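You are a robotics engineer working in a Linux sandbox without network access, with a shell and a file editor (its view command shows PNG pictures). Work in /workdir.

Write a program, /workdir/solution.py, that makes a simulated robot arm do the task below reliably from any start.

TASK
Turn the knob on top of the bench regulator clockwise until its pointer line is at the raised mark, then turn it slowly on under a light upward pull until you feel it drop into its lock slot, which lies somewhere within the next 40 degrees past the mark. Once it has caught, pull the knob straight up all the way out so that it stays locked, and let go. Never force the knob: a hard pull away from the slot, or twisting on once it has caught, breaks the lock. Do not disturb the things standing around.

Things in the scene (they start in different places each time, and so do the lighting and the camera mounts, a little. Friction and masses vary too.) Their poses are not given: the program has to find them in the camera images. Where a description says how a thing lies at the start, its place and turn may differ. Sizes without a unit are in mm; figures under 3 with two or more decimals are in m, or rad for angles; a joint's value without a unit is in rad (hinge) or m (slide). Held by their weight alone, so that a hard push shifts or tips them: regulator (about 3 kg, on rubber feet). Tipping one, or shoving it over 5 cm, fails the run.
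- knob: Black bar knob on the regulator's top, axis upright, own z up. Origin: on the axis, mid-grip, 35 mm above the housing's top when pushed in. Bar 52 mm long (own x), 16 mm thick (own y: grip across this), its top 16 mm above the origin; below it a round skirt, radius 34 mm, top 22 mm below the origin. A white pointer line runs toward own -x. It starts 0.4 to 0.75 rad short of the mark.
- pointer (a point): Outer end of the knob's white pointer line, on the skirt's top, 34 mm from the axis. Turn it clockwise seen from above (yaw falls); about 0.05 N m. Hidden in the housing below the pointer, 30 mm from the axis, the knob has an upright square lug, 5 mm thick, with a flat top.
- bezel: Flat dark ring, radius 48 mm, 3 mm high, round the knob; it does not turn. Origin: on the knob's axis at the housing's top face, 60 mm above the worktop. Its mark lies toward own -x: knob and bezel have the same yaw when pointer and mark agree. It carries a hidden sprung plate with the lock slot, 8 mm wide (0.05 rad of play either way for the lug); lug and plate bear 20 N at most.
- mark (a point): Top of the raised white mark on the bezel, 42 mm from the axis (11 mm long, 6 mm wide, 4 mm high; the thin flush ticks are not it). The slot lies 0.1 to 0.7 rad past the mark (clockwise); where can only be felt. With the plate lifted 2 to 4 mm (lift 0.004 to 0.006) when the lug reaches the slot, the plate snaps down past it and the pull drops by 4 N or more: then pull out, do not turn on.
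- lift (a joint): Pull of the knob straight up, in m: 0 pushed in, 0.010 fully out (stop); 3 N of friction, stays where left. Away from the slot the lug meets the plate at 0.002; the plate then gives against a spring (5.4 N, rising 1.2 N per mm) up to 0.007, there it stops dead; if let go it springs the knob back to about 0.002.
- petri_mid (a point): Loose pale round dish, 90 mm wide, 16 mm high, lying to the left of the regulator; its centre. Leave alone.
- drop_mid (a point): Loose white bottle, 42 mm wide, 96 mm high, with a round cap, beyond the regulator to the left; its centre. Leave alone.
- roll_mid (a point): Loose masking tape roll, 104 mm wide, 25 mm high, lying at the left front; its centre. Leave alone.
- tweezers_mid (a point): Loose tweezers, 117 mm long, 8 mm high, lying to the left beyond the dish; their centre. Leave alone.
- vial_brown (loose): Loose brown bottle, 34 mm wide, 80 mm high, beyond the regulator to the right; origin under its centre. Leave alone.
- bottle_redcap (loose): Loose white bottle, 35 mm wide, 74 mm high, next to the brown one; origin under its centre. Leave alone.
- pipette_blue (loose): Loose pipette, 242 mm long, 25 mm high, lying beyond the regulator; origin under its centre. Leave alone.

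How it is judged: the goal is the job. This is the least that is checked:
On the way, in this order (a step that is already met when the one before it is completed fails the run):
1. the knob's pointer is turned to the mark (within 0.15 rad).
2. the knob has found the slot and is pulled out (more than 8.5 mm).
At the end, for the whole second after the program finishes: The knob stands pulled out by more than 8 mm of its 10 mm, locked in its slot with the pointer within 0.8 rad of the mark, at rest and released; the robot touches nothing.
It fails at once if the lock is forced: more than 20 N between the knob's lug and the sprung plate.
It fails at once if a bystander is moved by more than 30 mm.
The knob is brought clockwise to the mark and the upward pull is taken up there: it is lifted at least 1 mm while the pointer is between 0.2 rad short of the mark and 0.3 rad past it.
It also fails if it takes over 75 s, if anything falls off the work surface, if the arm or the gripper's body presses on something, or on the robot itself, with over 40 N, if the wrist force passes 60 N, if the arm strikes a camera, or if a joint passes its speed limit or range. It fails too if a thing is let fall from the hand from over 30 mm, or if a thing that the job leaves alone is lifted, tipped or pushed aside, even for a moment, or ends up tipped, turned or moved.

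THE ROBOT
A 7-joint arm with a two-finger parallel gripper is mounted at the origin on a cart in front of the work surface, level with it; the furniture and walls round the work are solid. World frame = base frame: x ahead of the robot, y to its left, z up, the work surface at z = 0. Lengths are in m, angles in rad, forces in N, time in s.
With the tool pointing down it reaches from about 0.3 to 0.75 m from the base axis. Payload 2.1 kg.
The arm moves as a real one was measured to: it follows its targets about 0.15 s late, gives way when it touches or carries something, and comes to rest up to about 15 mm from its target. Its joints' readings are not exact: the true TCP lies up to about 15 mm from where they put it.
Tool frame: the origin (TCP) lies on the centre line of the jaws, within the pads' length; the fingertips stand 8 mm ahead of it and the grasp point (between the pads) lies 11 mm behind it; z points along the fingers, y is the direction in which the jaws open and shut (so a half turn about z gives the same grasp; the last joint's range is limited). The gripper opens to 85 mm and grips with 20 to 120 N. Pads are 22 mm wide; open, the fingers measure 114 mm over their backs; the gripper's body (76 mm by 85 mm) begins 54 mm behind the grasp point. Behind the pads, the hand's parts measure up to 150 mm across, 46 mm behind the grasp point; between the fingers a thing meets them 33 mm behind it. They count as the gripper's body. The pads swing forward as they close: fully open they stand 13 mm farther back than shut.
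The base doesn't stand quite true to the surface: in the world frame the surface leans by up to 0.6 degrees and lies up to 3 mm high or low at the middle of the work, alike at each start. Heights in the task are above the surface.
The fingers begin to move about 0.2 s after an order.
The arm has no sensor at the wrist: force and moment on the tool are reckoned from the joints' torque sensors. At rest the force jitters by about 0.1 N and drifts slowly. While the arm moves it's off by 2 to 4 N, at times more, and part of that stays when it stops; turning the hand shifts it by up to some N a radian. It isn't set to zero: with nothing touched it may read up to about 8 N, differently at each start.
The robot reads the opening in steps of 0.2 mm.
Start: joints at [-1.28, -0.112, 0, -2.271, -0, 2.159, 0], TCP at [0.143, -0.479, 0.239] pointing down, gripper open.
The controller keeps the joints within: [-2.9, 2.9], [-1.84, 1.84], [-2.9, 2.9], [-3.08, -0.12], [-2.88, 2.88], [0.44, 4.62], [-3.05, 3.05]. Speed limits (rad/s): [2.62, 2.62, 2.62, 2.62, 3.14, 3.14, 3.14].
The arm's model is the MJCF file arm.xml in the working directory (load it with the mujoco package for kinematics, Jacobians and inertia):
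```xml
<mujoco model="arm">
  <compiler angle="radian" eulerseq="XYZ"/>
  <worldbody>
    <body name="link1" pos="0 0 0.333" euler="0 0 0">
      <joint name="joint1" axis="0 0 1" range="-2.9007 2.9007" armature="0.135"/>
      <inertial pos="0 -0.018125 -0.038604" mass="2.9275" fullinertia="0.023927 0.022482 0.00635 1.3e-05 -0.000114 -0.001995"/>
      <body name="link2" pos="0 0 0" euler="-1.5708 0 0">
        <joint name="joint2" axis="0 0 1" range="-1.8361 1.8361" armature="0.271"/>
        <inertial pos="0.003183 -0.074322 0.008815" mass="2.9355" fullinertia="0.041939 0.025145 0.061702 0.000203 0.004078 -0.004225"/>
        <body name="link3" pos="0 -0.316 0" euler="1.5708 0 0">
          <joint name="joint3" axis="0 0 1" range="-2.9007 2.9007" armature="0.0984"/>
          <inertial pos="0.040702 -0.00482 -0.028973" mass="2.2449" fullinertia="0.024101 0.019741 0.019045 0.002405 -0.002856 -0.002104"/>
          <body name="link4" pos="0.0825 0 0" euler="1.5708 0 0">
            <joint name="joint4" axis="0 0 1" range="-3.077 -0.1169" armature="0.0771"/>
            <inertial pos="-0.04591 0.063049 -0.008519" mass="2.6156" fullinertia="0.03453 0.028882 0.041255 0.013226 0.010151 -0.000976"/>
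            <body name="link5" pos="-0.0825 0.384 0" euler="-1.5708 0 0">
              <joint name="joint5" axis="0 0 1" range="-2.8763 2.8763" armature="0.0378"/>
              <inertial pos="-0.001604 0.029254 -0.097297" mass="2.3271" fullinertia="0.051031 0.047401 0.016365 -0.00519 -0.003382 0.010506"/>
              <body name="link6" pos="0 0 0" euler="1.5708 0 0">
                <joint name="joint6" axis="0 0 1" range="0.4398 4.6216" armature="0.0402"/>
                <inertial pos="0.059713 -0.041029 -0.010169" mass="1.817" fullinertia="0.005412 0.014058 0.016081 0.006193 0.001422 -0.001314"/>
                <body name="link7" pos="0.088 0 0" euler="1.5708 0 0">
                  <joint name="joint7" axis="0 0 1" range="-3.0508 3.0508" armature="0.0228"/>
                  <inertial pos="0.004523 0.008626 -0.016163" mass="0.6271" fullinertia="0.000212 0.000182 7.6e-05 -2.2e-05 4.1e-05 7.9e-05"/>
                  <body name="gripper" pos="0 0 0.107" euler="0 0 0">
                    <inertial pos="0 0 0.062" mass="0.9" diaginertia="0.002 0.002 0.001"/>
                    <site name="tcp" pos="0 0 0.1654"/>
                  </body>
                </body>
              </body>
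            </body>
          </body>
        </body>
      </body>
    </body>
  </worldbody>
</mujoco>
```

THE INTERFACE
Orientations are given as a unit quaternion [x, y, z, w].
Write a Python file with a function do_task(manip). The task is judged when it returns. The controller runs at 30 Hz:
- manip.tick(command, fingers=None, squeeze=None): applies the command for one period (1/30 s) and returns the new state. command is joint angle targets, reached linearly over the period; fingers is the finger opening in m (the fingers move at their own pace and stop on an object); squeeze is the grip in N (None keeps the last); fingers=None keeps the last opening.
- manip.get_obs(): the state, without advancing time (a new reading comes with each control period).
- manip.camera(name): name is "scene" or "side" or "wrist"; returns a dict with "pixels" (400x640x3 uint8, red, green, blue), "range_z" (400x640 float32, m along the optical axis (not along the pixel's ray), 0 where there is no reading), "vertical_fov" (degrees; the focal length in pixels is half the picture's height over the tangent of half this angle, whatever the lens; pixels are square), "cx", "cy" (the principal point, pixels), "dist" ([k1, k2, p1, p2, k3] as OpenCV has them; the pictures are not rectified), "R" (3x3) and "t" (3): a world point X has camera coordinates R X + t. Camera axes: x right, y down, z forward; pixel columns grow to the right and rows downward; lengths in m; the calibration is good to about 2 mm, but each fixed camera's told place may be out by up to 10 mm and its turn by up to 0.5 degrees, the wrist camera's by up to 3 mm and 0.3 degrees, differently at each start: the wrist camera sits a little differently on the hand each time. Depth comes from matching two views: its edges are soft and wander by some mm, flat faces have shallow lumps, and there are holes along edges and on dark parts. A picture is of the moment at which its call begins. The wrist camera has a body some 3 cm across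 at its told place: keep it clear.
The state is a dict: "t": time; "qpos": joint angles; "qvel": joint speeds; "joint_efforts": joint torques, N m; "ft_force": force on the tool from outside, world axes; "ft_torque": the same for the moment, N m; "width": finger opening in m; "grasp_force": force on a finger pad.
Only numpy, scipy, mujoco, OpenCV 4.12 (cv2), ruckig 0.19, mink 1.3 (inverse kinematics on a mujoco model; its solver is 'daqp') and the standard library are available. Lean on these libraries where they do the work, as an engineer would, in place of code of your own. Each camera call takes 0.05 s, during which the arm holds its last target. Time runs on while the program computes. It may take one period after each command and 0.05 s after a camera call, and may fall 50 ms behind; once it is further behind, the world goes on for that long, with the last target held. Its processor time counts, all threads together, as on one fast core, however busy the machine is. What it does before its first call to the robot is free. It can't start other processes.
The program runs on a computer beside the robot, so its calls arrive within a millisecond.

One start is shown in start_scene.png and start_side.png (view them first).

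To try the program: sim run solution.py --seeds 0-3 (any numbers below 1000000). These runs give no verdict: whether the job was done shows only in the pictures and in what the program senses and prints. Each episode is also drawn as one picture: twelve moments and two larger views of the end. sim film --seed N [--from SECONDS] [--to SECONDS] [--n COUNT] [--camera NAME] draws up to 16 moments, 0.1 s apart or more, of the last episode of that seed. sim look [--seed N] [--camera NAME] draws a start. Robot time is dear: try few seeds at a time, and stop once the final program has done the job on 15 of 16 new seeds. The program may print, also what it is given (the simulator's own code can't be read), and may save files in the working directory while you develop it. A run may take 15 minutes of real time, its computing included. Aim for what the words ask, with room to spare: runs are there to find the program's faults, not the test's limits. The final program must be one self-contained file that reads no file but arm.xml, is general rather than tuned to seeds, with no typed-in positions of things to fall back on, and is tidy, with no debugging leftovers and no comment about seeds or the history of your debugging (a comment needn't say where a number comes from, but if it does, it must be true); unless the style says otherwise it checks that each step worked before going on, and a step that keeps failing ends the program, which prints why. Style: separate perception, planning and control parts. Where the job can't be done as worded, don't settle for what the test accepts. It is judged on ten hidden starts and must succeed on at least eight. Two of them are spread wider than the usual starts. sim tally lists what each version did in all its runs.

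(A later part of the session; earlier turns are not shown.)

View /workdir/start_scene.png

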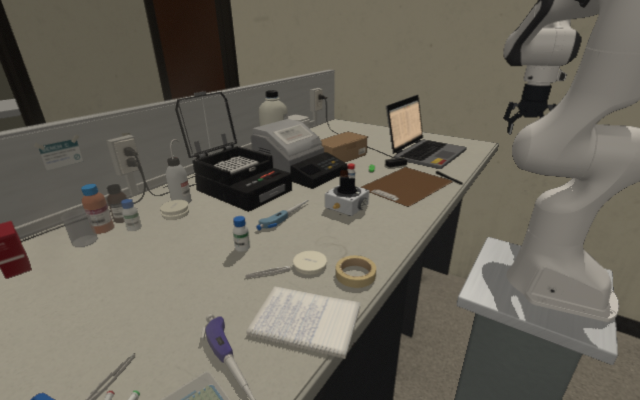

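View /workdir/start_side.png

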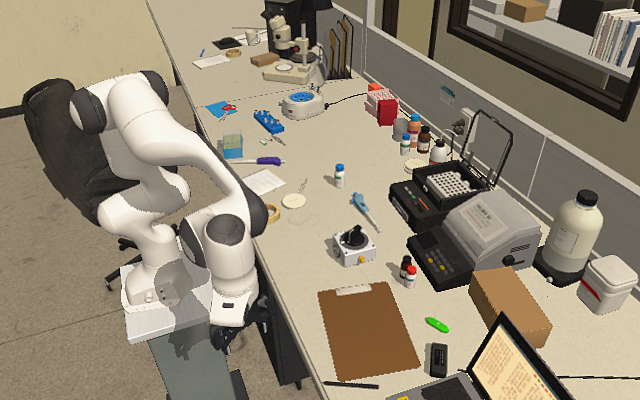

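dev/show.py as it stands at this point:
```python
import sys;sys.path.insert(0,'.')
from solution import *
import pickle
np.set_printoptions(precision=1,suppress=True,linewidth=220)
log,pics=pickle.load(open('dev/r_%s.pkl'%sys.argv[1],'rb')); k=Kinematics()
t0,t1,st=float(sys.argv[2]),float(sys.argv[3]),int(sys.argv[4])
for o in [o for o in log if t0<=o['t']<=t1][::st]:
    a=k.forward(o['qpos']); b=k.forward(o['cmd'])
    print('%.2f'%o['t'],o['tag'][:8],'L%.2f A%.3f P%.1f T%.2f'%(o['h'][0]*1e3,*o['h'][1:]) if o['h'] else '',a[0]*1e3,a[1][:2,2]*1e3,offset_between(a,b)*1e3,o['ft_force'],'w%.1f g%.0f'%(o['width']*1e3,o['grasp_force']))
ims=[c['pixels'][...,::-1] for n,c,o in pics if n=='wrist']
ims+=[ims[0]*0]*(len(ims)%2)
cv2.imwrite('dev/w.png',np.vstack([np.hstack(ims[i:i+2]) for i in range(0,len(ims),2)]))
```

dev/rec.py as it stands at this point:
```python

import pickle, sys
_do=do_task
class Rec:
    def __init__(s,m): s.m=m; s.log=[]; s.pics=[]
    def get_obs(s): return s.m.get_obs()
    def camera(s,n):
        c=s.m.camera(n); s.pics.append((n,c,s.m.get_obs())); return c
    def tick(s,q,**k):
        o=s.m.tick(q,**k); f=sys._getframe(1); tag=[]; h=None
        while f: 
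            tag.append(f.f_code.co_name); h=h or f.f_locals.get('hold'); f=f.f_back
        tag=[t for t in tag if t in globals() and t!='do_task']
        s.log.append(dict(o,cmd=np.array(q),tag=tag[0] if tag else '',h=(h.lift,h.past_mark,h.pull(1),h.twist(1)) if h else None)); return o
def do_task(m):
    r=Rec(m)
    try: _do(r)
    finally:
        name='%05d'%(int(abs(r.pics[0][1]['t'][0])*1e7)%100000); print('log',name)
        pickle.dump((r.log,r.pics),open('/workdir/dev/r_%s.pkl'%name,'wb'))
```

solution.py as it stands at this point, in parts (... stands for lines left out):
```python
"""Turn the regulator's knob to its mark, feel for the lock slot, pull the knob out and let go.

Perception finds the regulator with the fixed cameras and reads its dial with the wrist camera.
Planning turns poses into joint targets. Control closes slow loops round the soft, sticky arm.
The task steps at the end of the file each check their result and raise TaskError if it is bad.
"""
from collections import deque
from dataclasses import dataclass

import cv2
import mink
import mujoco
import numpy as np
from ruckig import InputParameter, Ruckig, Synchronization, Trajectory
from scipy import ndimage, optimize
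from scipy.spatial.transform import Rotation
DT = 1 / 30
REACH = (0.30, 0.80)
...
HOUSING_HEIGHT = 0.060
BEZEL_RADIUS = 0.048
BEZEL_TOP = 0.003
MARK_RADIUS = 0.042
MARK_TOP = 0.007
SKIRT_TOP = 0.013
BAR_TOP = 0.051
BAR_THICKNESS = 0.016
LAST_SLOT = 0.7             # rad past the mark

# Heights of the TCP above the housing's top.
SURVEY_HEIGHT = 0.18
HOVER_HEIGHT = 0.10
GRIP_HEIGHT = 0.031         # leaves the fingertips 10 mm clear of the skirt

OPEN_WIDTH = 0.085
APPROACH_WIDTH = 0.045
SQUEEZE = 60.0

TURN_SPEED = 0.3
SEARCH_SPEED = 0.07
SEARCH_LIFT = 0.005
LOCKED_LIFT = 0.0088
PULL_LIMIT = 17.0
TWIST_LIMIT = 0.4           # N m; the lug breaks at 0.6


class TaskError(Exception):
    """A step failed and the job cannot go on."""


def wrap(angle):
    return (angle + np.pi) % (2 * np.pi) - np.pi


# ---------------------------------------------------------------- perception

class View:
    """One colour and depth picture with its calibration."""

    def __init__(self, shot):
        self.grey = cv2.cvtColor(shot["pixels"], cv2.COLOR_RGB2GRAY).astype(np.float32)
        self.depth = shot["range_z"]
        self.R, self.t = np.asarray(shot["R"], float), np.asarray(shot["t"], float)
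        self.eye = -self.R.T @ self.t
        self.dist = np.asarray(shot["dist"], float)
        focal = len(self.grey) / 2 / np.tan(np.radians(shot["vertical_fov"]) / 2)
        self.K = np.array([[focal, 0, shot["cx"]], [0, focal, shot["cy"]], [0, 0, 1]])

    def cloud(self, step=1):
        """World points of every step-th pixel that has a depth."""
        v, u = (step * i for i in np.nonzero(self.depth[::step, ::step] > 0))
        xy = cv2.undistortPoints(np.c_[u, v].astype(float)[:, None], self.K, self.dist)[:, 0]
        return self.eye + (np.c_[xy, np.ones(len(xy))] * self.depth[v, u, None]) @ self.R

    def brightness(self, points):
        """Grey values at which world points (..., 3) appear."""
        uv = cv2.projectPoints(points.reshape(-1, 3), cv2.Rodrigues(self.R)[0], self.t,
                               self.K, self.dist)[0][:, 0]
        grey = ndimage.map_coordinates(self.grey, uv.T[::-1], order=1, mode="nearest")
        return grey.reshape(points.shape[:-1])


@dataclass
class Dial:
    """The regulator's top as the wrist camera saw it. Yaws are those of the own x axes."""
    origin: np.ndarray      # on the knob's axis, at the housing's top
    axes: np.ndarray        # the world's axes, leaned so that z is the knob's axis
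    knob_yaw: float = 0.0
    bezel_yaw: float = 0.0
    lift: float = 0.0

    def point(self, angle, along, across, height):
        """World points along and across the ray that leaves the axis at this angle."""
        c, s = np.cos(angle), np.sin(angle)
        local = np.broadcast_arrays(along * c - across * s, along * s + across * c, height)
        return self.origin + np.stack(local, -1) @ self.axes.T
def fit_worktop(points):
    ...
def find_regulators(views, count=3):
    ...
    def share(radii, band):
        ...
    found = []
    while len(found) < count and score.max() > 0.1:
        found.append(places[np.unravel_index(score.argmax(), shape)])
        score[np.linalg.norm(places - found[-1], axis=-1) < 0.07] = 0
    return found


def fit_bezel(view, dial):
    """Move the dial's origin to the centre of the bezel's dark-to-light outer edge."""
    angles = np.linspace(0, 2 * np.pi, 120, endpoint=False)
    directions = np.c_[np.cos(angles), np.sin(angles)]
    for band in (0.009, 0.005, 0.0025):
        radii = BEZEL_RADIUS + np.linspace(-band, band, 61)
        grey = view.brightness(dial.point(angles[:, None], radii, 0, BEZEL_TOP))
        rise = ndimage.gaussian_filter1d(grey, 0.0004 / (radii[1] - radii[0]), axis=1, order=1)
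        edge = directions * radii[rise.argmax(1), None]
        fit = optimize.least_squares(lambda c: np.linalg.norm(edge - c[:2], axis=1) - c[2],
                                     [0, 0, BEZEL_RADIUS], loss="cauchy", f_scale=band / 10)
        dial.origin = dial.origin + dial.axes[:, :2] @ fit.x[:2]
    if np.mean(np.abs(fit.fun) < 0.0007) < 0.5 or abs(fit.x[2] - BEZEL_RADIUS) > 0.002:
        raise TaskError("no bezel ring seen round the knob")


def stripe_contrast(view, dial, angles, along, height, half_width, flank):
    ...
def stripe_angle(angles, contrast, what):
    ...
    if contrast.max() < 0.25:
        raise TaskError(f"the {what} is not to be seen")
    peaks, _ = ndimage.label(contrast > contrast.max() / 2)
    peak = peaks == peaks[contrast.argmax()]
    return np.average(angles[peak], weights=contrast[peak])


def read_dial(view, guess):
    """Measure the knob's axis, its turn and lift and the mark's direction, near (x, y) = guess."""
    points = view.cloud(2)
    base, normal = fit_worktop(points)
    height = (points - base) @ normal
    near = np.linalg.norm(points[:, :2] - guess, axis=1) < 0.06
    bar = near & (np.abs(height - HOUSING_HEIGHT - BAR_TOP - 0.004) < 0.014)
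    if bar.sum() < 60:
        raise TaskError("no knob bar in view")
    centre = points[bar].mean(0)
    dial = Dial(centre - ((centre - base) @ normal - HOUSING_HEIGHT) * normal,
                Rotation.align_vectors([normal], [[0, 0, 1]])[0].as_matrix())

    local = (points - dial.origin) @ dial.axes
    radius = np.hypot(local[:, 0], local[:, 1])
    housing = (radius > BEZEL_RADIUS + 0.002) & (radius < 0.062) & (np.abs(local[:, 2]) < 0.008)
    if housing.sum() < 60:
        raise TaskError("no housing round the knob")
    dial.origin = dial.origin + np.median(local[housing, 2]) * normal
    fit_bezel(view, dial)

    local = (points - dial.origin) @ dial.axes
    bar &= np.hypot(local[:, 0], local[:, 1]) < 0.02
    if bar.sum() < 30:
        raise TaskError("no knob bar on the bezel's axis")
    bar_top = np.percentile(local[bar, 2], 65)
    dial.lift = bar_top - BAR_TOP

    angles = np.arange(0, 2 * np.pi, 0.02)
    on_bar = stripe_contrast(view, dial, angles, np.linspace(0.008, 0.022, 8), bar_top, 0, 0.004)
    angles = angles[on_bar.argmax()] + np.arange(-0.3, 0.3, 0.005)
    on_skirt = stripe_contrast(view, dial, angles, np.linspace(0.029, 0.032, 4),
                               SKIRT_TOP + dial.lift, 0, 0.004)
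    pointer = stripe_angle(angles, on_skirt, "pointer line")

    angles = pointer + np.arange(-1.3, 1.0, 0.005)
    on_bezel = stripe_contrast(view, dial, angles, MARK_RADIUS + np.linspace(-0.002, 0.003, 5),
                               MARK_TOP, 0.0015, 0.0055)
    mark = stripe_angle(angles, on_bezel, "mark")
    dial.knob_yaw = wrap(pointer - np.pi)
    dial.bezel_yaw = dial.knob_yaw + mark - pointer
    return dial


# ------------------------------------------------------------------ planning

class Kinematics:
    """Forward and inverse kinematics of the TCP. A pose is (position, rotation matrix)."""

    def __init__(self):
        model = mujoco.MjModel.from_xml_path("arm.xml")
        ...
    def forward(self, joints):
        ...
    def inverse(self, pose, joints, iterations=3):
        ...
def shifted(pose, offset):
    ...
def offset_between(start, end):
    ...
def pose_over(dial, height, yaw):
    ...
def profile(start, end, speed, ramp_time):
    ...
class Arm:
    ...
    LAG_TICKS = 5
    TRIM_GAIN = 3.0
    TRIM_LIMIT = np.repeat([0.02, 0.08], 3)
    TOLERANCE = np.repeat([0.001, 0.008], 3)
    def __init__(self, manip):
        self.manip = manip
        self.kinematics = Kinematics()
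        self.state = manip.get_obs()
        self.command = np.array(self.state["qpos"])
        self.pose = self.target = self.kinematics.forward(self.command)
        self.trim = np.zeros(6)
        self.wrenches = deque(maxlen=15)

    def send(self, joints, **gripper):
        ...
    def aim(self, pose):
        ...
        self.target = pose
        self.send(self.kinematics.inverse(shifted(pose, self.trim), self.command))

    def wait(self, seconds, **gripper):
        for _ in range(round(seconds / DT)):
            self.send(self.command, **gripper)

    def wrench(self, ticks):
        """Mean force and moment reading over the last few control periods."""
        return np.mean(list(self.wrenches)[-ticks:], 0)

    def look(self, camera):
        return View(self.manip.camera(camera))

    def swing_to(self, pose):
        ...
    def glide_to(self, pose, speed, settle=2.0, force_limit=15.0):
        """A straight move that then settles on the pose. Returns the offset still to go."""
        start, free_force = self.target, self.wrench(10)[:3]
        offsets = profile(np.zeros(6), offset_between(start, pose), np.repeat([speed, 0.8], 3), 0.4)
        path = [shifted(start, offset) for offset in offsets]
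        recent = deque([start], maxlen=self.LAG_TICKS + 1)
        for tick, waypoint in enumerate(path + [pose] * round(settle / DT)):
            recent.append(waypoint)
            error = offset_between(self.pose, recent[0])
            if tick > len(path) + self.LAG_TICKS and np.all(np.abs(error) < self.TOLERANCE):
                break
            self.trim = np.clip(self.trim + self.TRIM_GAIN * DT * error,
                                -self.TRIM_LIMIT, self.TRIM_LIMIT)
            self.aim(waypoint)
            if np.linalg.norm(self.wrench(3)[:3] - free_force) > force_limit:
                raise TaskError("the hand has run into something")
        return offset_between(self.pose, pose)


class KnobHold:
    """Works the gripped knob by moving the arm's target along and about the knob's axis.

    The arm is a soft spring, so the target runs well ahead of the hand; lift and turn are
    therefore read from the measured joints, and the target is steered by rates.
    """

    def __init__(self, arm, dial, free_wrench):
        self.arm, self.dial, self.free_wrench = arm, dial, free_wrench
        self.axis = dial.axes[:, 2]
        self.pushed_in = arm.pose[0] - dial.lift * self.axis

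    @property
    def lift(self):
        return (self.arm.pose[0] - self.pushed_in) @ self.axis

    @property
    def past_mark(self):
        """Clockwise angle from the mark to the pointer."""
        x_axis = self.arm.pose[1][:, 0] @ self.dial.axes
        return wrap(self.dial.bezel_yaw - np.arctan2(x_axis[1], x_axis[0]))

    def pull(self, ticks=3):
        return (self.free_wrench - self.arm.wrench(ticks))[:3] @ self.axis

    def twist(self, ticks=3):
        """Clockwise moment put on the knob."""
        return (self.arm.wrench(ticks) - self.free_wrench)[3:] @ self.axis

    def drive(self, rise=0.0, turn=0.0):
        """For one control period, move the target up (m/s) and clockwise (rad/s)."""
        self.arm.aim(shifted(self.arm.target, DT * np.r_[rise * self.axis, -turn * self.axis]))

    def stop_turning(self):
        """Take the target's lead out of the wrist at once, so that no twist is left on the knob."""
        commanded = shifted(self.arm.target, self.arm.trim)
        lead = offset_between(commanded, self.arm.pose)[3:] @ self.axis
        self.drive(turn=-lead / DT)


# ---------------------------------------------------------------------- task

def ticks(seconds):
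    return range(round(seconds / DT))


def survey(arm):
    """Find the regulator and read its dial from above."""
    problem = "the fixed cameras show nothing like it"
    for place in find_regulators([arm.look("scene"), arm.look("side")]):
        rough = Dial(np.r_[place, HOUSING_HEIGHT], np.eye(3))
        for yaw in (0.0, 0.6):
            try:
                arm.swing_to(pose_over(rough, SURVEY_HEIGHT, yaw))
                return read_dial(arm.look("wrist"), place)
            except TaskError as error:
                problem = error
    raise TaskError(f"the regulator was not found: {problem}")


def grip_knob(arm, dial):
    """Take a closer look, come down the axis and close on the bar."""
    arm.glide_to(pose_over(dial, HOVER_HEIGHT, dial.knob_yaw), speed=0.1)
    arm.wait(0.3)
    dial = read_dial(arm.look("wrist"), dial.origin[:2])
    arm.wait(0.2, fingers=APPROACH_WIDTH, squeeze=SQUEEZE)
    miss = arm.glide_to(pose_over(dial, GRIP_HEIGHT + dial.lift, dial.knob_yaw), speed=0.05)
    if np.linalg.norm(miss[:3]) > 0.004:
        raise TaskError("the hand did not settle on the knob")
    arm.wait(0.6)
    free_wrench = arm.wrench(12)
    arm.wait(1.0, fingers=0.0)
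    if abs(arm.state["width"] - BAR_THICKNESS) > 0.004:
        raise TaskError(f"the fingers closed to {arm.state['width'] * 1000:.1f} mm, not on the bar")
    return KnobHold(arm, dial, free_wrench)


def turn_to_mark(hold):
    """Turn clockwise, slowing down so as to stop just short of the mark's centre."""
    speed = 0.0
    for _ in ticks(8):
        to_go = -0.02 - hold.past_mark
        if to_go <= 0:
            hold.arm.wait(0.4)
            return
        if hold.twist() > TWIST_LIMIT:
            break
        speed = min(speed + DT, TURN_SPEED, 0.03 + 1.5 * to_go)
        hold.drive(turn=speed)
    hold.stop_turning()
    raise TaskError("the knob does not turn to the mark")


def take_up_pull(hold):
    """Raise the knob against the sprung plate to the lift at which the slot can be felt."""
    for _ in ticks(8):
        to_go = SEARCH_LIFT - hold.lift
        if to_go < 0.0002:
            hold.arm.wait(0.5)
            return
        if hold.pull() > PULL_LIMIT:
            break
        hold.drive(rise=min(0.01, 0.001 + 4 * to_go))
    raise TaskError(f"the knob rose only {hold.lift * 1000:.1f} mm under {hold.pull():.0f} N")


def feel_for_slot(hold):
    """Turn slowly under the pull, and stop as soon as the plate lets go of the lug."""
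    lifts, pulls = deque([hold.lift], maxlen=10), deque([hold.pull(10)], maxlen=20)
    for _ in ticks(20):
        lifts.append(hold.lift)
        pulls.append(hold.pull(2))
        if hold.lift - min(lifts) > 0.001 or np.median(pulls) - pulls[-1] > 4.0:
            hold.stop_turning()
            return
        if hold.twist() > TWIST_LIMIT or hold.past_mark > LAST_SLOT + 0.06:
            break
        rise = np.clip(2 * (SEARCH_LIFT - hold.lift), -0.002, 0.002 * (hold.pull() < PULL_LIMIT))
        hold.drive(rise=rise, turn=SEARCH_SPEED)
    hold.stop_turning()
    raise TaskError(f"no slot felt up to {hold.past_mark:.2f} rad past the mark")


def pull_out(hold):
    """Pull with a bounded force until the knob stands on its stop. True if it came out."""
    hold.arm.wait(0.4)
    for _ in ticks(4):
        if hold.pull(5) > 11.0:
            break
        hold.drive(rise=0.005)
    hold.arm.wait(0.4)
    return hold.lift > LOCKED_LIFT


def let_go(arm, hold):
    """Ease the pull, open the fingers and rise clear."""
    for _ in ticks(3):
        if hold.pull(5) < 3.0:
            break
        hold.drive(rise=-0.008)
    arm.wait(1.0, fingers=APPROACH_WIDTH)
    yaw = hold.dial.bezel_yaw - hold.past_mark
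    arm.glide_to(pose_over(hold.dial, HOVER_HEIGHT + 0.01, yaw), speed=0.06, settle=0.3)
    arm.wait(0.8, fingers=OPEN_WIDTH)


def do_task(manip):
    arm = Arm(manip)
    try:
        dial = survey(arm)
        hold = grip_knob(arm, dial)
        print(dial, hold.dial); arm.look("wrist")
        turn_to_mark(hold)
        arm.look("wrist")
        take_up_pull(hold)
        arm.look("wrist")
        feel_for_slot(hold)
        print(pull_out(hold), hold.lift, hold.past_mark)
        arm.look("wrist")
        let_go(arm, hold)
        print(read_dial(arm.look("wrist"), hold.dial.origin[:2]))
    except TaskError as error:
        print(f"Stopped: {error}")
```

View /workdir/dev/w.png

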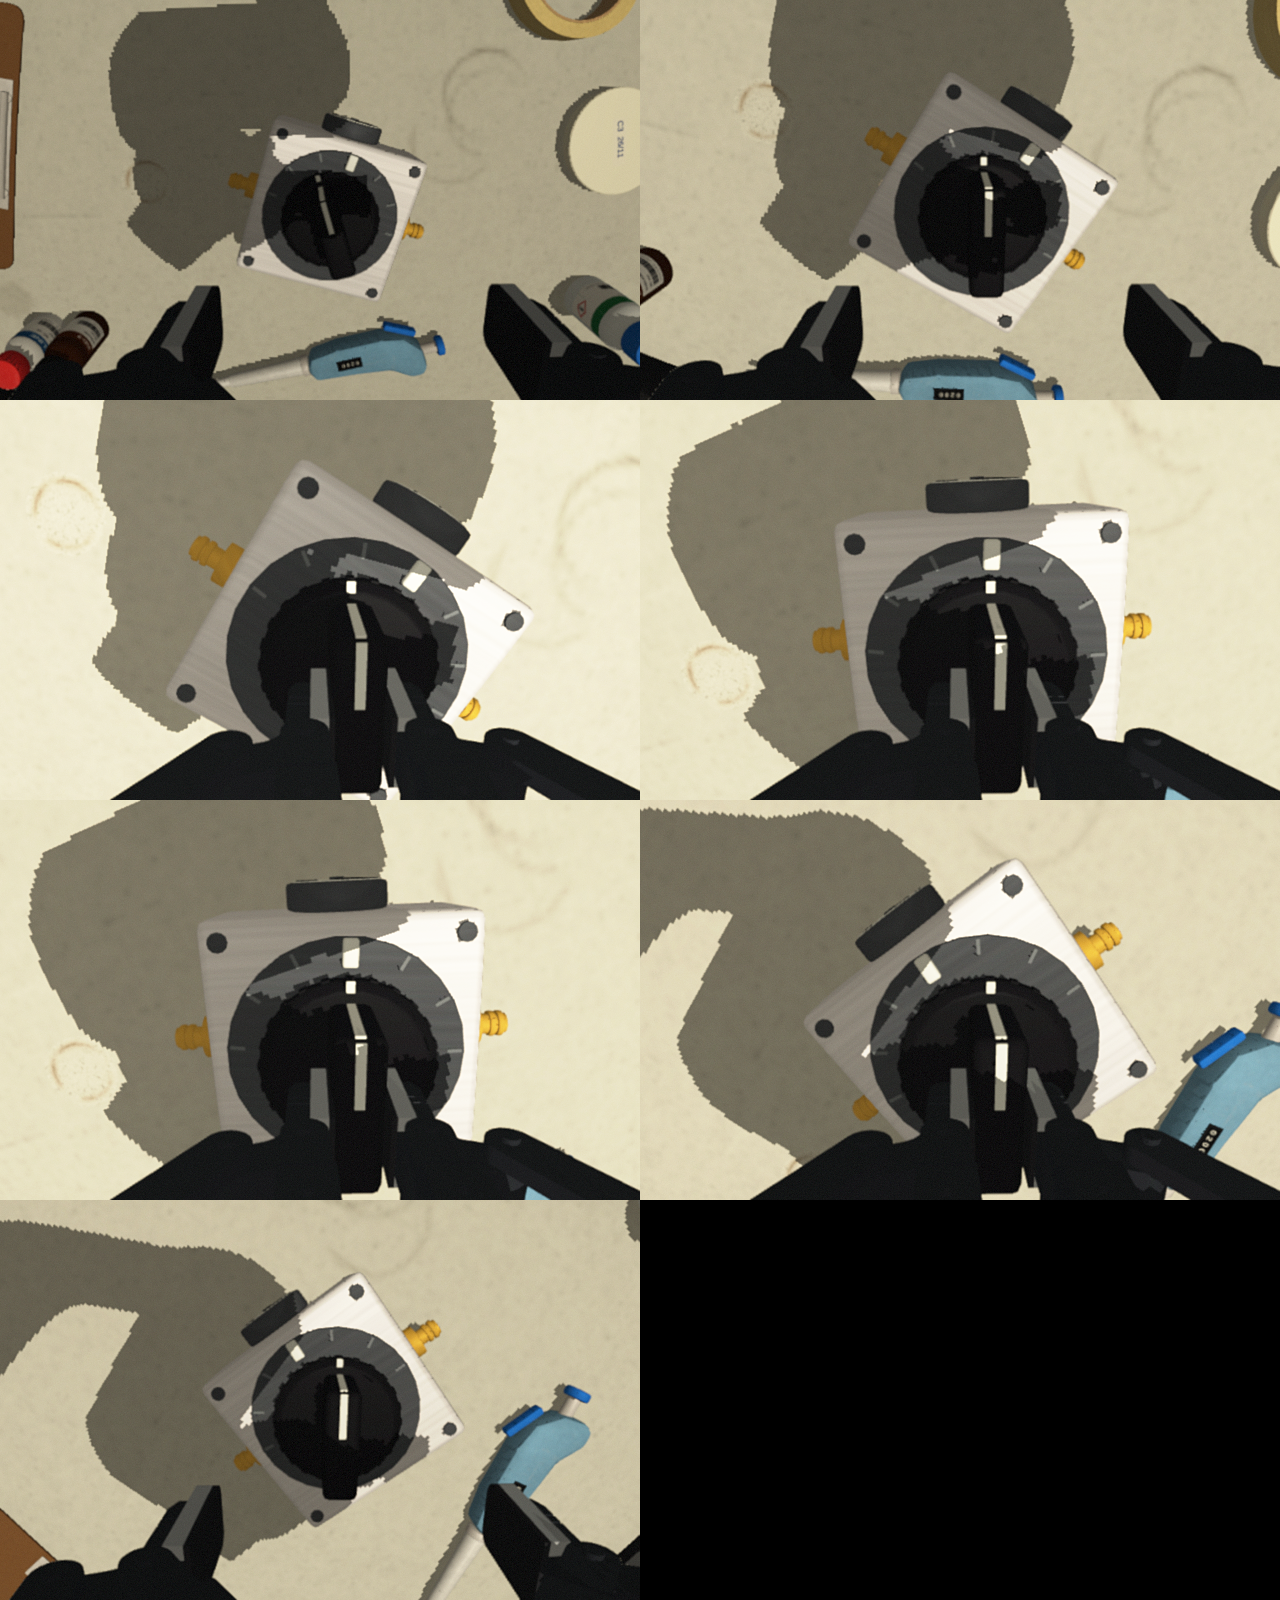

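```bash
cd /workdir; python dev/show.py 47748 25.9 26.7 1 | cut -c1-170; python - <<'E'
import pickle,numpy as np
np.set_printoptions(precision=2,suppress=True,linewidth=220)
log,pics=pickle.load(open('dev/r_47748.pkl','rb'))
for a,b in((10,11.5),(12,13),(14.5,15),(19,22),(22,26),(26.6,27.2),(29.8,30.2)):
    e=np.array([o['joint_efforts'][6] for o in log if a<o['t']<b]); print(a,b,e.mean(),e.std())
P=np.array([o['h'][2:] for o in log if 18<o['t']<26]);print(P.std(0))
E
```

```text
25.91 feel_for L5.01 A0.548 P12.4 T-0.18 [587.6  25.7 103.8] [ 32.5 -16.5] [ -0.5   1.6  20.5  -6.  -13.1 -34.5] [ -3.8   0.9 -15.9] w15.0 g59
25.94 feel_for L5.02 A0.551 P12.4 T-0.18 [587.6  25.7 103.7] [ 32.5 -16.5] [ -0.5   1.6  20.5  -6.  -13.1 -34.5] [ -3.5   0.4 -15.6] w15.0 g59
25.98 feel_for L5.01 A0.553 P12.1 T-0.19 [587.5  25.7 103.8] [ 32.5 -16.5] [ -0.4   1.6  20.5  -5.9 -13.2 -34.6] [ -3.5   0.3 -15. ] w15.0 g59
26.01 feel_for L5.02 A0.555 P11.5 T-0.18 [587.5  25.7 103.8] [ 32.5 -16.5] [ -0.4   1.6  20.5  -5.9 -13.2 -34.7] [ -3.2   0.9 -14.8] w15.0 g59
26.04 feel_for L5.03 A0.558 P11.3 T-0.21 [587.5  25.7 103.8] [ 32.5 -16.5] [ -0.4   1.6  20.5  -6.  -13.2 -34.5] [ -3.2   1.1 -14.5] w15.0 g59
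26.07 feel_for L5.03 A0.560 P11.0 T-0.20 [587.5  25.7 103.8] [ 32.5 -16.5] [ -0.4   1.6  20.5  -6.  -13.2 -34.3] [ -3.1   1.  -14.8] w15.0 g59
26.11 feel_for L5.03 A0.563 P11.4 T-0.19 [587.5  25.7 103.8] [ 32.4 -16.5] [ -0.4   1.6  20.5  -6.  -13.2 -34.3] [ -3.1   0.5 -14.7] w15.0 g59
26.14 feel_for L5.04 A0.565 P11.3 T-0.19 [587.5  25.7 103.8] [ 32.3 -16.5] [ -0.4   1.7  20.5  -5.9 -13.3 -34.4] [ -3.    0.1 -15.4] w15.0 g59
26.18 feel_for L5.03 A0.567 P11.9 T-0.20 [587.5  25.7 103.8] [ 32.3 -16.5] [ -0.4   1.7  20.5  -5.9 -13.3 -34.6] [ -3.2   0.3 -15.2] w15.0 g59
26.21 feel_for L5.03 A0.569 P11.8 T-0.19 [587.5  25.7 103.8] [ 32.3 -16.5] [ -0.4   1.7  20.4  -5.9 -13.3 -34.7] [ -3.3   0.1 -15.7] w15.0 g59
26.24 feel_for L5.06 A0.572 P12.3 T-0.24 [587.5  25.7 103.8] [ 32.4 -16.5] [ -0.4   1.7  20.4  -5.9 -13.3 -34.5] [ -4.2  -0.4 -10.8] w15.0 g60
26.27 feel_for L5.08 A0.574 P7.3 T-0.25 [587.6  25.7 104.3] [ 33.  -16.5] [ -0.5   1.7  19.9  -5.9 -12.6 -33.7] [ -5.4   0.8 -11.4] w15.0 g60
26.31 feel_for L5.61 A0.577 P7.9 T-0.34 [587.6  25.6 105.3] [ 33.1 -16.6] [ -0.5   1.7  18.9  -7.3 -11.8   3.6] [ -5.2   0.3 -11.5] w15.0 g60
26.34 pull_out L6.60 A0.581 P8.0 T-0.39 [587.5  25.6 106.6] [ 33.3 -16.6] [ -0.4   1.7  17.6  -7.4 -11.5   7.1] [ -5.5   1.  -11.5] w15.0 g60
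26.38 pull_out L7.89 A0.584 P8.0 T-0.35 [587.5  25.6 108. ] [ 33.5 -16.7] [ -0.4   1.7  16.2  -7.4 -11.3   8.7] [ -5.4   0.4 -10.6] w15.0 g60
26.41 pull_out L9.29 A0.586 P7.1 T-0.35 [587.4  25.6 109.4] [ 33.8 -16.8] [ -0.3   1.7  14.8  -7.3 -11.    8.5] [ -6.3   0.2 -11.4] w15.0 g59
26.44 pull_out L10.66 A0.586 P7.9 T-0.33 [586.9  25.7 109.6] [ 32.9 -16.9] [  0.2   1.7  14.6  -7.2 -11.8   8.4] [  0.6   0.1 -19.3] w15.0 g61
26.48 pull_out L10.87 A0.586 P16.0 T-0.41 [586.9  25.7 109.4] [ 32.8 -17.2] [  0.2   1.6  14.8  -6.9 -12.    8. ] [  1.2  -0.1 -17.8] w15.0 g61
26.51 pull_out L10.73 A0.585 P14.5 T-0.43 [586.9  25.7 109.5] [ 32.8 -17.2] [  0.2   1.6  14.7  -6.9 -12.    8. ] [  1.2   0.  -16.6] w15.0 g61
26.54 pull_out L10.74 A0.585 P13.3 T-0.42 [586.9  25.7 109.5] [ 32.8 -17.2] [  0.2   1.7  14.7  -6.9 -11.9   8. ] [  1.3   0.1 -16.3] w15.0 g61
26.57 pull_out L10.74 A0.585 P12.9 T-0.41 [586.9  25.7 109.5] [ 32.8 -17.2] [  0.2   1.6  14.7  -6.9 -12.    8. ] [  1.3   0.  -16.4] w15.0 g61
26.61 pull_out L10.74 A0.585 P13.1 T-0.43 [586.9  25.7 109.5] [ 32.8 -17.2] [  0.2   1.7  14.7  -6.9 -12.    8. ] [  1.2  -0.2 -16.7] w15.0 g61
26.64 pull_out L10.74 A0.585 P13.3 T-0.42 [586.9  25.7 109.4] [ 32.8 -17.2] [  0.2   1.7  14.8  -6.9 -12.    8. ] [  1.2  -0.1 -16.9] w15.0 g61
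26.68 pull_out L10.73 A0.585 P13.6 T-0.43 [586.9  25.7 109.5] [ 32.8 -17.2] [  0.2   1.7  14.7  -6.9 -12.    8. ] [  1.1  -0.1 -16.8] w15.0 g61
10 11.5 0.9361761784514916 0.04566127343217539
12 13 0.8839038386988046 0.07795749816506951
14.5 15 0.8484434173774874 0.04937650066447588
19 22 0.8114332280085041 0.061743981977213445
22 26 0.7856032188404714 0.07292206617864058
26.6 27.2 -0.04131402720314015 0.04483847513455666
29.8 30.2 0.1164787786068238 0.04256038934099468
[0.66 0.04]
```

```bash
cd /workdir; python - <<'E'
s=open('solution.py').read()
def rep(a,b):
    global s
    assert s.count(a)==1,a
    s=s.replace(a,b)
rep("from dataclasses import dataclass","from dataclasses import dataclass, replace")
rep('''APPROACH_WIDTH = 0.045
SQUEEZE = 60.0

TURN_SPEED = 0.3
SEARCH_SPEED = 0.07
SEARCH_LIFT = 0.005
LOCKED_LIFT = 0.0088
PULL_LIMIT = 17.0
TWIST_LIMIT = 0.4           # N m; the lug breaks at 0.6
''','''APPROACH_WIDTH = 0.060
SQUEEZE = 60.0

# Working the knob. Lifts read from the joints include about 0.4 mm of give in the grip.
TURN_SPEED = 0.3
SEARCH_SPEED = 0.07         # crosses the slot's play in 1.4 s, several times the arm's lag
SEARCH_LIFT = 0.0053
PLATE_STOP_LIFT = 0.0078    # higher than this the lug can only be in the slot
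LOCKED_LIFT = 0.009
FULL_LIFT = 0.010
PLATE_PULL = 9.0            # between friction alone (3 N) and friction with the plate (12 N)
PULL_LIMIT = 18.0           # 3 N of the pull go into friction, not into the lug
TWIST_LIMIT = 0.25          # N m over the running level; the lug breaks at 0.6
''')
rep('''    """Move the dial's origin to the centre of the bezel's dark-to-light outer edge."""
''','''    """The dial with its origin moved to the centre of the bezel's dark-to-light outer edge."""
''')
rep("        dial.origin = dial.origin + dial.axes[:, :2] @ fit.x[:2]\n","        dial = replace(dial, origin=dial.origin + dial.axes[:, :2] @ fit.x[:2])\n")
rep('''< 0.0007) < 0.5 or abs(fit.x[2] - BEZEL_RADIUS) > 0.002:
        raise TaskError("no bezel ring seen round the knob")
''','''< 0.0007) < 0.45 or abs(fit.x[2] - BEZEL_RADIUS) > 0.002:
        raise TaskError("no bezel ring seen round the knob")
    return dial
''')
a=s.index("    angles = np.arange(0, 2 * np.pi, 0.02)\n"); b=s.index("# ------------------------------------------------------------------ planning")
s=s[:a]+'''    angles = np.arange(0, 2 * np.pi, 0.02)
    on_bar = stripe_contrast(view, dial, angles, np.linspace(0.008, 0.022, 8), bar_top, 0, 0.004)
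    return read_angles(view, dial, angles[on_bar.argmax()] - np.pi)


'''+s[b:]
rep("    fit_bezel(view, dial)\n\n","    dial = fit_bezel(view, dial)\n\n")
rep("def read_dial(view, guess):",'''def read_angles(view, dial, rough_yaw):
    """The dial with its yaws measured from the pointer line on the skirt and the raised mark."""
    angles = rough_yaw + np.pi + np.arange(-0.3, 0.3, 0.005)
    on_skirt = stripe_contrast(view, dial, angles, np.linspace(0.029, 0.032, 4),
                               SKIRT_TOP + dial.lift, 0, 0.004)
    pointer = stripe_angle(angles, on_skirt, "pointer line")
    angles = pointer + np.arange(-1.3, 1.0, 0.005)
    on_bezel = stripe_contrast(view, dial, angles, MARK_RADIUS + np.linspace(-0.002, 0.003, 5),
                               MARK_TOP, 0.0015, 0.0055)
    mark = stripe_angle(angles, on_bezel, "mark")
    knob_yaw = wrap(pointer - np.pi)
    return replace(dial, knob_yaw=knob_yaw, bezel_yaw=knob_yaw + mark - pointer)


def read_dial(view, guess):''')
rep('''    lift: float = 0.0

''','''    lift: float = 0.0

    @property
    def past_mark(self):
        return self.bezel_yaw - self.knob_yaw

''')
rep("self.wrenches = deque(maxlen=15)","self.wrenches = deque(maxlen=30)")
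rep("for _ in range(round(seconds / DT)):\n            self.send","for _ in ticks(seconds):\n            self.send")
rep('''def wrap(angle):''','''def ticks(seconds):
    return range(round(seconds / DT))


def wrap(angle):''')
rep('''    def wrench(self, ticks):
        """Mean force and moment reading over the last few control periods."""
        return np.mean(list(self.wrenches)[-ticks:], 0)''','''    def wrench(self, periods):
        """Mean force and moment reading over the last few control periods."""
        return np.mean(list(self.wrenches)[-periods:], 0)''')
rep('''        return offset_between(self.pose, pose)

''','''        return offset_between(self.pose, pose)

    def withdraw(self, distance):
        """Back off along the tool's axis, leaving the trim as it is."""
        start = self.target
        for (travel,) in profile([0.0], [distance], 0.06, 0.4):
            self.aim((start[0] - travel * start[1][:, 2], start[1]))

''')
s=s[:s.index("class KnobHold:")]+'''class KnobHold:
    """Works the gripped knob by moving the arm's target along and about the knob's axis.

    The arm is a soft spring, so the target runs well ahead of the hand; lift and turn are
    therefore read from the measured joints, and the target is steered by rates.
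    """

    def __init__(self, arm, dial, lift, free_force):
        self.arm, self.dial, self.free_force = arm, dial, free_force
        self.axis = dial.axes[:, 2]
        self.pushed_in = arm.pose[0] - lift * self.axis
        self.mark_yaw = dial.bezel_yaw

    @property
    def lift(self):
        return (self.arm.pose[0] - self.pushed_in) @ self.axis

    @property
    def yaw(self):
        x_axis = self.arm.pose[1][:, 0] @ self.dial.axes
        return np.arctan2(x_axis[1], x_axis[0])

    @property
    def past_mark(self):
        """Clockwise angle from the mark to the pointer."""
        return wrap(self.mark_yaw - self.yaw)

    def pull(self, periods=3):
        return (self.free_force - self.arm.wrench(periods)[:3]) @ self.axis

    def twist_rise(self):
        """Clockwise moment on the knob over its mean of the last second (the reading drifts)."""
        return (self.arm.wrench(2) - self.arm.wrench(30))[3:] @ self.axis

    def drive(self, rise=0.0, turn=0.0):
        """For one control period, move the target up (m/s) and clockwise (rad/s)."""
        self.arm.aim(shifted(self.arm.target, DT * np.r_[rise * self.axis, -turn * self.axis]))

    def stop_turning(self):
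        """Take the target's lead out of the wrist at once, so that no twist is left on the knob."""
        commanded = shifted(self.arm.target, self.arm.trim)
        lead = offset_between(commanded, self.arm.pose)[3:] @ self.axis
        self.drive(turn=-lead / DT)


# ---------------------------------------------------------------------- task

def survey(arm):
    """Find the regulator and read its dial from above."""
    problem = "the fixed cameras show nothing like it"
    for place in find_regulators([arm.look("scene"), arm.look("side")]):
        rough = Dial(np.r_[place, HOUSING_HEIGHT], np.eye(3))
        for yaw in (0.0, 0.6):
            try:
                arm.swing_to(pose_over(rough, SURVEY_HEIGHT, yaw))
                return read_dial(arm.look("wrist"), place)
            except TaskError as error:
                problem = error
    raise TaskError(f"the regulator was not found: {problem}")


def inspect(arm, dial):
    """Read the dial from close by, shifting the hand and its shadow if that fails."""
    for extra_height, extra_yaw in ((0, 0), (0.03, 0.3), (0.06, -0.3)):
        arm.glide_to(pose_over(dial, HOVER_HEIGHT + extra_height, dial.knob_yaw + extra_yaw),
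                     speed=0.07, settle=1.0)
        arm.wait(0.3)
        try:
            return read_dial(arm.look("wrist"), dial.origin[:2])
        except TaskError as error:
            problem = error
    raise TaskError(f"the dial cannot be read: {problem}")


def grip_knob(arm, dial, lift):
    """Come down the axis and close on the bar of a knob that stands at this lift."""
    for _ in range(2):
        arm.wait(0.2, fingers=APPROACH_WIDTH, squeeze=SQUEEZE)
        arm.glide_to(pose_over(dial, HOVER_HEIGHT, dial.knob_yaw), speed=0.07, settle=0.0)
        miss = arm.glide_to(pose_over(dial, GRIP_HEIGHT + lift, dial.knob_yaw), speed=0.04)
        problem = "the hand did not settle on it"
        if np.linalg.norm(miss[:3]) < 0.004:
            arm.wait(0.5)
            free_force = arm.wrench(10)[:3]
            arm.wait(1.0, fingers=0.0)
            if abs(arm.state["width"] - BAR_THICKNESS) < 0.004:
                return KnobHold(arm, dial, lift, free_force)
            problem = f"the fingers closed to {arm.state['width'] * 1000:.1f} mm"
        open_and_withdraw(arm)
        dial = inspect(arm, dial)
    raise TaskError(f"the knob could not be gripped: {problem}")


def turn_to_mark(hold):
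    """Turn clockwise, easing to a stop at the mark, and check the result in the wrist camera."""
    for _ in range(3):
        speed = 0.0
        for _ in ticks(6):
            to_go = -0.02 - hold.past_mark
            if to_go <= 0:
                break
            if hold.twist_rise() > 2 * TWIST_LIMIT:
                raise TaskError("the knob resists being turned")
            speed = min(speed + DT, TURN_SPEED, 0.03 + 1.5 * to_go)
            hold.drive(turn=speed)
        hold.arm.wait(0.5)
        try:
            view = hold.arm.look("wrist")
            seen = read_angles(view, fit_bezel(view, hold.dial), hold.yaw)
            hold.mark_yaw = hold.yaw + seen.past_mark
        except TaskError as error:
            print(f"Going by the joints' readings at the mark: {error}")
        if hold.past_mark > -0.06:
            break
    if abs(hold.past_mark) > 0.1:
        raise TaskError(f"the pointer stands {hold.past_mark:+.2f} rad from the mark")


def take_up_pull(hold):
    """Raise the knob to the lift at which the slot can be felt. True if the plate bears on it."""
    for _ in ticks(8):
        to_go = SEARCH_LIFT - hold.lift
        if to_go < 0.0002 or hold.pull() > PULL_LIMIT:
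            break
        hold.drive(rise=min(0.01, 0.001 + 4 * to_go))
    hold.arm.wait(0.5)
    if hold.lift < SEARCH_LIFT - 0.001:
        raise TaskError(f"the knob rose only {hold.lift * 1000:.1f} mm under {hold.pull():.0f} N")
    return hold.pull(10) > PLATE_PULL and hold.lift < PLATE_STOP_LIFT


def feel_for_slot(hold):
    """Turn slowly under the pull; stop at the first sign of the slot: a jump, a drop or a snag."""
    lifts, pulls = deque([hold.lift], maxlen=10), deque([hold.pull(10)], maxlen=20)
    for _ in ticks(16):
        lifts.append(hold.lift)
        pulls.append(hold.pull(2))
        jumped = hold.lift - min(lifts) > 0.0008 or hold.lift > PLATE_STOP_LIFT
        if jumped or np.median(pulls) - pulls[-1] > 4.0 or hold.twist_rise() > TWIST_LIMIT:
            hold.stop_turning()
            hold.arm.wait(0.5)
            return
        if hold.past_mark > LAST_SLOT + 0.06:
            break
        fastest_rise = 0.002 if hold.pull() < PULL_LIMIT else 0.0
        hold.drive(rise=np.clip(2 * (SEARCH_LIFT - hold.lift), -0.002, fastest_rise),
                   turn=SEARCH_SPEED)
    raise TaskError(f"no slot felt up to {hold.past_mark:.2f} rad past the mark")


def pull_out(hold):
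    """Pull straight up with a bounded force. True if the knob is out, False if on the plate."""
    for _ in ticks(5):
        if hold.lift < PLATE_STOP_LIFT:
            enough = PLATE_PULL + 3
        else:
            enough = PULL_LIMIT if hold.lift < FULL_LIFT else PLATE_PULL
        if hold.pull(5) > enough:
            break
        hold.drive(rise=0.004)
    hold.arm.wait(0.4)
    if PLATE_STOP_LIFT < hold.lift < LOCKED_LIFT:
        raise TaskError(f"the knob sticks at a lift of {hold.lift * 1000:.1f} mm")
    return hold.lift >= LOCKED_LIFT


def lock_knob(hold):
    """From the mark: take up the pull, find the slot and pull out, going on after a false alarm."""
    if not take_up_pull(hold) and pull_out(hold):
        return
    for _ in range(8):
        feel_for_slot(hold)
        if pull_out(hold):
            return
    raise TaskError("the knob does not come out where it seems to catch")


def open_and_withdraw(arm):
    arm.wait(0.8, fingers=APPROACH_WIDTH)
    arm.withdraw(HOVER_HEIGHT - GRIP_HEIGHT)
    arm.wait(0.5, fingers=OPEN_WIDTH)


def let_go(hold):
    """Ease the pull, keeping a little so that the knob is not pushed back, and rise clear."""
    hold.stop_turning()
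    for _ in ticks(2.5):
        if hold.pull(5) < 7.0:
            break
        hold.drive(rise=-0.006)
    hold.dial = replace(hold.dial, knob_yaw=hold.yaw)
    open_and_withdraw(hold.arm)


def set_and_lock(arm):
    """The whole job. Returns the dial as last seen."""
    dial = inspect(arm, survey(arm))
    hold = grip_knob(arm, dial, lift=0.0)
    try:
        turn_to_mark(hold)
        lock_knob(hold)
    finally:
        let_go(hold)
    dial = inspect(arm, hold.dial)
    if dial.lift < LOCKED_LIFT:
        hold = grip_knob(arm, dial, dial.lift)
        try:
            pull_out(hold)
        finally:
            let_go(hold)
        dial = inspect(arm, hold.dial)
    if dial.lift < LOCKED_LIFT:
        raise TaskError(f"the released knob stands only {dial.lift * 1000:.1f} mm out")
    return dial


def do_task(manip):
    try:
        dial = set_and_lock(Arm(manip))
    except TaskError as error:
        print(f"Stopped: {error}")
    else:
        print(f"Locked {dial.past_mark:.2f} rad past the mark, seen {dial.lift * 1000:.1f} mm out")
'''
open('solution.py','w').write(s)
E
cat > dev/sum.py <<'E'
import sys;sys.path.insert(0,'.')
from solution import *
import pickle,re,itertools
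np.set_printoptions(precision=1,suppress=True,linewidth=220)
rows=[]
for n in re.findall(r'log (\d+)',open('dev/out').read()):
    log,pics=pickle.load(open('dev/r_%s.pkl'%n,'rb')); print('==',n)
    out=[]
    for t,g in itertools.groupby(log,lambda o:o['tag']):
        g=list(g); h=np.array([o['h'] for o in g if o['h']])
        out.append('%s@%.0f'%(t[:7],g[-1]['t'])+(' [L%.1f A%.3f P%.0f(%.0f..%.0f) T%.2f]'%(h[-1,0]*1e3,h[-1,1],h[-1,2],h[:,2].min(),h[:,2].max(),h[:,3].max()) if len(h) and t not in('inspect','open_and_withdraw') else ''))
    print(' '.join(out))
    g=find_regulators([View(pics[0][1]),View(pics[1][1])]); W=[c for m,c,o in pics if m=='wrist']; s=''
    for i,c in enumerate(W):
        try:
            if i==2: d=read_angles(View(c),fit_bezel(View(c),d),d.bezel_yaw)
            else: d=read_dial(View(c),g[0])
            s+=' | %s k%.3f b%.3f l%.1f'%(d.origin*1e3,d.knob_yaw,d.bezel_yaw,d.lift*1e3)
        except TaskError as e: s+=' | '+str(e)
    print(len(g),s)
    rows.append(np.hstack([cv2.resize(c['pixels'][...,::-1],(400,250),interpolation=cv2.INTER_AREA) for c in (W[0],W[min(1,len(W)-1)],W[min(2,len(W)-1)],W[-1])]))
cv2.imwrite('dev/w.png',np.vstack(rows))
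E
sed -i 's/h.twist(1)/h.twist_rise()/' dev/rec.py
cat solution.py dev/rec.py > dev/run.py; sim run dev/run.py --seeds 1-4 | tee dev/out; python dev/sum.py
```

View /workdir/dev/w.png

```text
seed 1: ran (30.35 s, 0.25 s of it while the program computed)
  peaks (forces smoothed over 0.04 s; joint_speed as a share of its limit): {'wrist_N': 16.21, 'joint_speed': 0.38}
  printed:
    Locked 0.30 rad past the mark, seen 10.5 mm out
    log 27955
seed 2: ran (32.71 s, 0.24 s of it while the program computed)
  peaks (forces smoothed over 0.04 s; joint_speed as a share of its limit): {'wrist_N': 15.62, 'joint_speed': 0.38}
  printed:
    Locked 0.47 rad past the mark, seen 10.1 mm out
    log 17868
seed 3: ran (29.62 s, 0.19 s of it while the program computed)
  peaks (forces smoothed over 0.04 s; joint_speed as a share of its limit): {'wrist_N': 14.66, 'joint_speed': 0.39}
  printed:
    Locked 0.30 rad past the mark, seen 10.4 mm out
    log 66515
seed 4: ran (29.53 s, 0.17 s of it while the program computed)
  peaks (forces smoothed over 0.04 s; joint_speed as a share of its limit): {'wrist_N': 14.3, 'joint_speed': 0.38}
  printed:
    Locked 0.27 rad past the mark, seen 10.5 mm out
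    log 26999
seed 1 drawn, picture: /workdir/pics/film_11_1.png
seed 2 drawn, picture: /workdir/pics/film_11_2.png
seed 3 drawn, picture: /workdir/pics/film_11_3.png
seed 4 drawn, picture: /workdir/pics/film_11_4.png
4 run
== 27955
survey@3 inspect@6 grip_kn@11 turn_to@13 [L0.0 A-0.011 P-2(-3..1) T0.11] take_up@17 [L5.2 A-0.020 P13(-2..13) T0.07] feel_fo@22 [L10.7 A0.276 P12(7..25) T0.13] pull_ou@22 [L10.7 A0.276 P12(12..12) T0.00] let_go@24 [L10.5 A0.276 P7(7..12) T0.02] open_an@27 inspect@29
1  | [638.8 210.4  66.5] k0.788 b0.296 l0.4 | [638.7 212.8  66.6] k0.787 b0.299 l0.4 | [636.6 211.9  66.6] k0.323 b0.302 l0.4 | [637.4 211.1  66.5] k0.006 b0.304 l10.5
== 17868
survey@3 inspect@6 grip_kn@10 turn_to@14 [L-0.0 A-0.011 P-3(-3..0) T0.13] take_up@17 [L5.3 A-0.010 P11(-3..11) T0.06] feel_fo@24 [L10.6 A0.464 P12(3..18) T0.15] pull_ou@25 [L10.6 A0.464 P12(12..12) T0.00] let_go@26 [L10.4 A0.464 P7(7..12) T0.02] open_an@29 inspect@31
1  | [587.5  30.2  68.7] k0.364 b-0.284 l0.0 | [586.5  31.2  67.9] k0.356 b-0.285 l0.1 | [585.3  30.6  67.8] k-0.274 b-0.282 l0.1 | [586.4  29.4  67.9] k-0.754 b-0.281 l10.1
== 66515
survey@3 inspect@6 grip_kn@10 turn_to@13 [L0.0 A-0.011 P-1(-4..0) T0.06] take_up@16 [L5.3 A-0.012 P12(-1..12) T0.04] feel_fo@21 [L10.6 A0.290 P14(4..25) T0.08] pull_ou@22 [L10.6 A0.290 P14(14..14) T-0.01] let_go@23 [L10.4 A0.290 P7(7..14) T0.01] open_an@26 inspect@28
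1  | [541.   38.3  68.2] k0.615 b0.120 l0.4 | [540.1  39.3  67.8] k0.617 b0.124 l0.4 | [538.5  39.8  67.8] k0.136 b0.123 l0.4 | [539.8  39.3  67.8] k-0.179 b0.121 l10.4
== 26999
survey@3 inspect@6 grip_kn@11 turn_to@14 [L-0.0 A-0.011 P1(-1..2) T0.11] take_up@17 [L5.3 A-0.015 P12(1..12) T0.04] feel_fo@22 [L10.5 A0.255 P13(4..23) T0.12] pull_ou@22 [L10.5 A0.255 P13(13..13) T-0.02] let_go@24 [L10.3 A0.255 P7(7..13) T0.01] open_an@27 inspect@28
1  | [540.4 -39.1  65. ] k0.273 b-0.279 l0.6 | [539.5 -38.2  64.7] k0.272 b-0.279 l0.4 | [537.9 -37.2  64.6] k-0.263 b-0.278 l0.4 | [539.1 -37.9  64.6] k-0.544 b-0.277 l10.5
```

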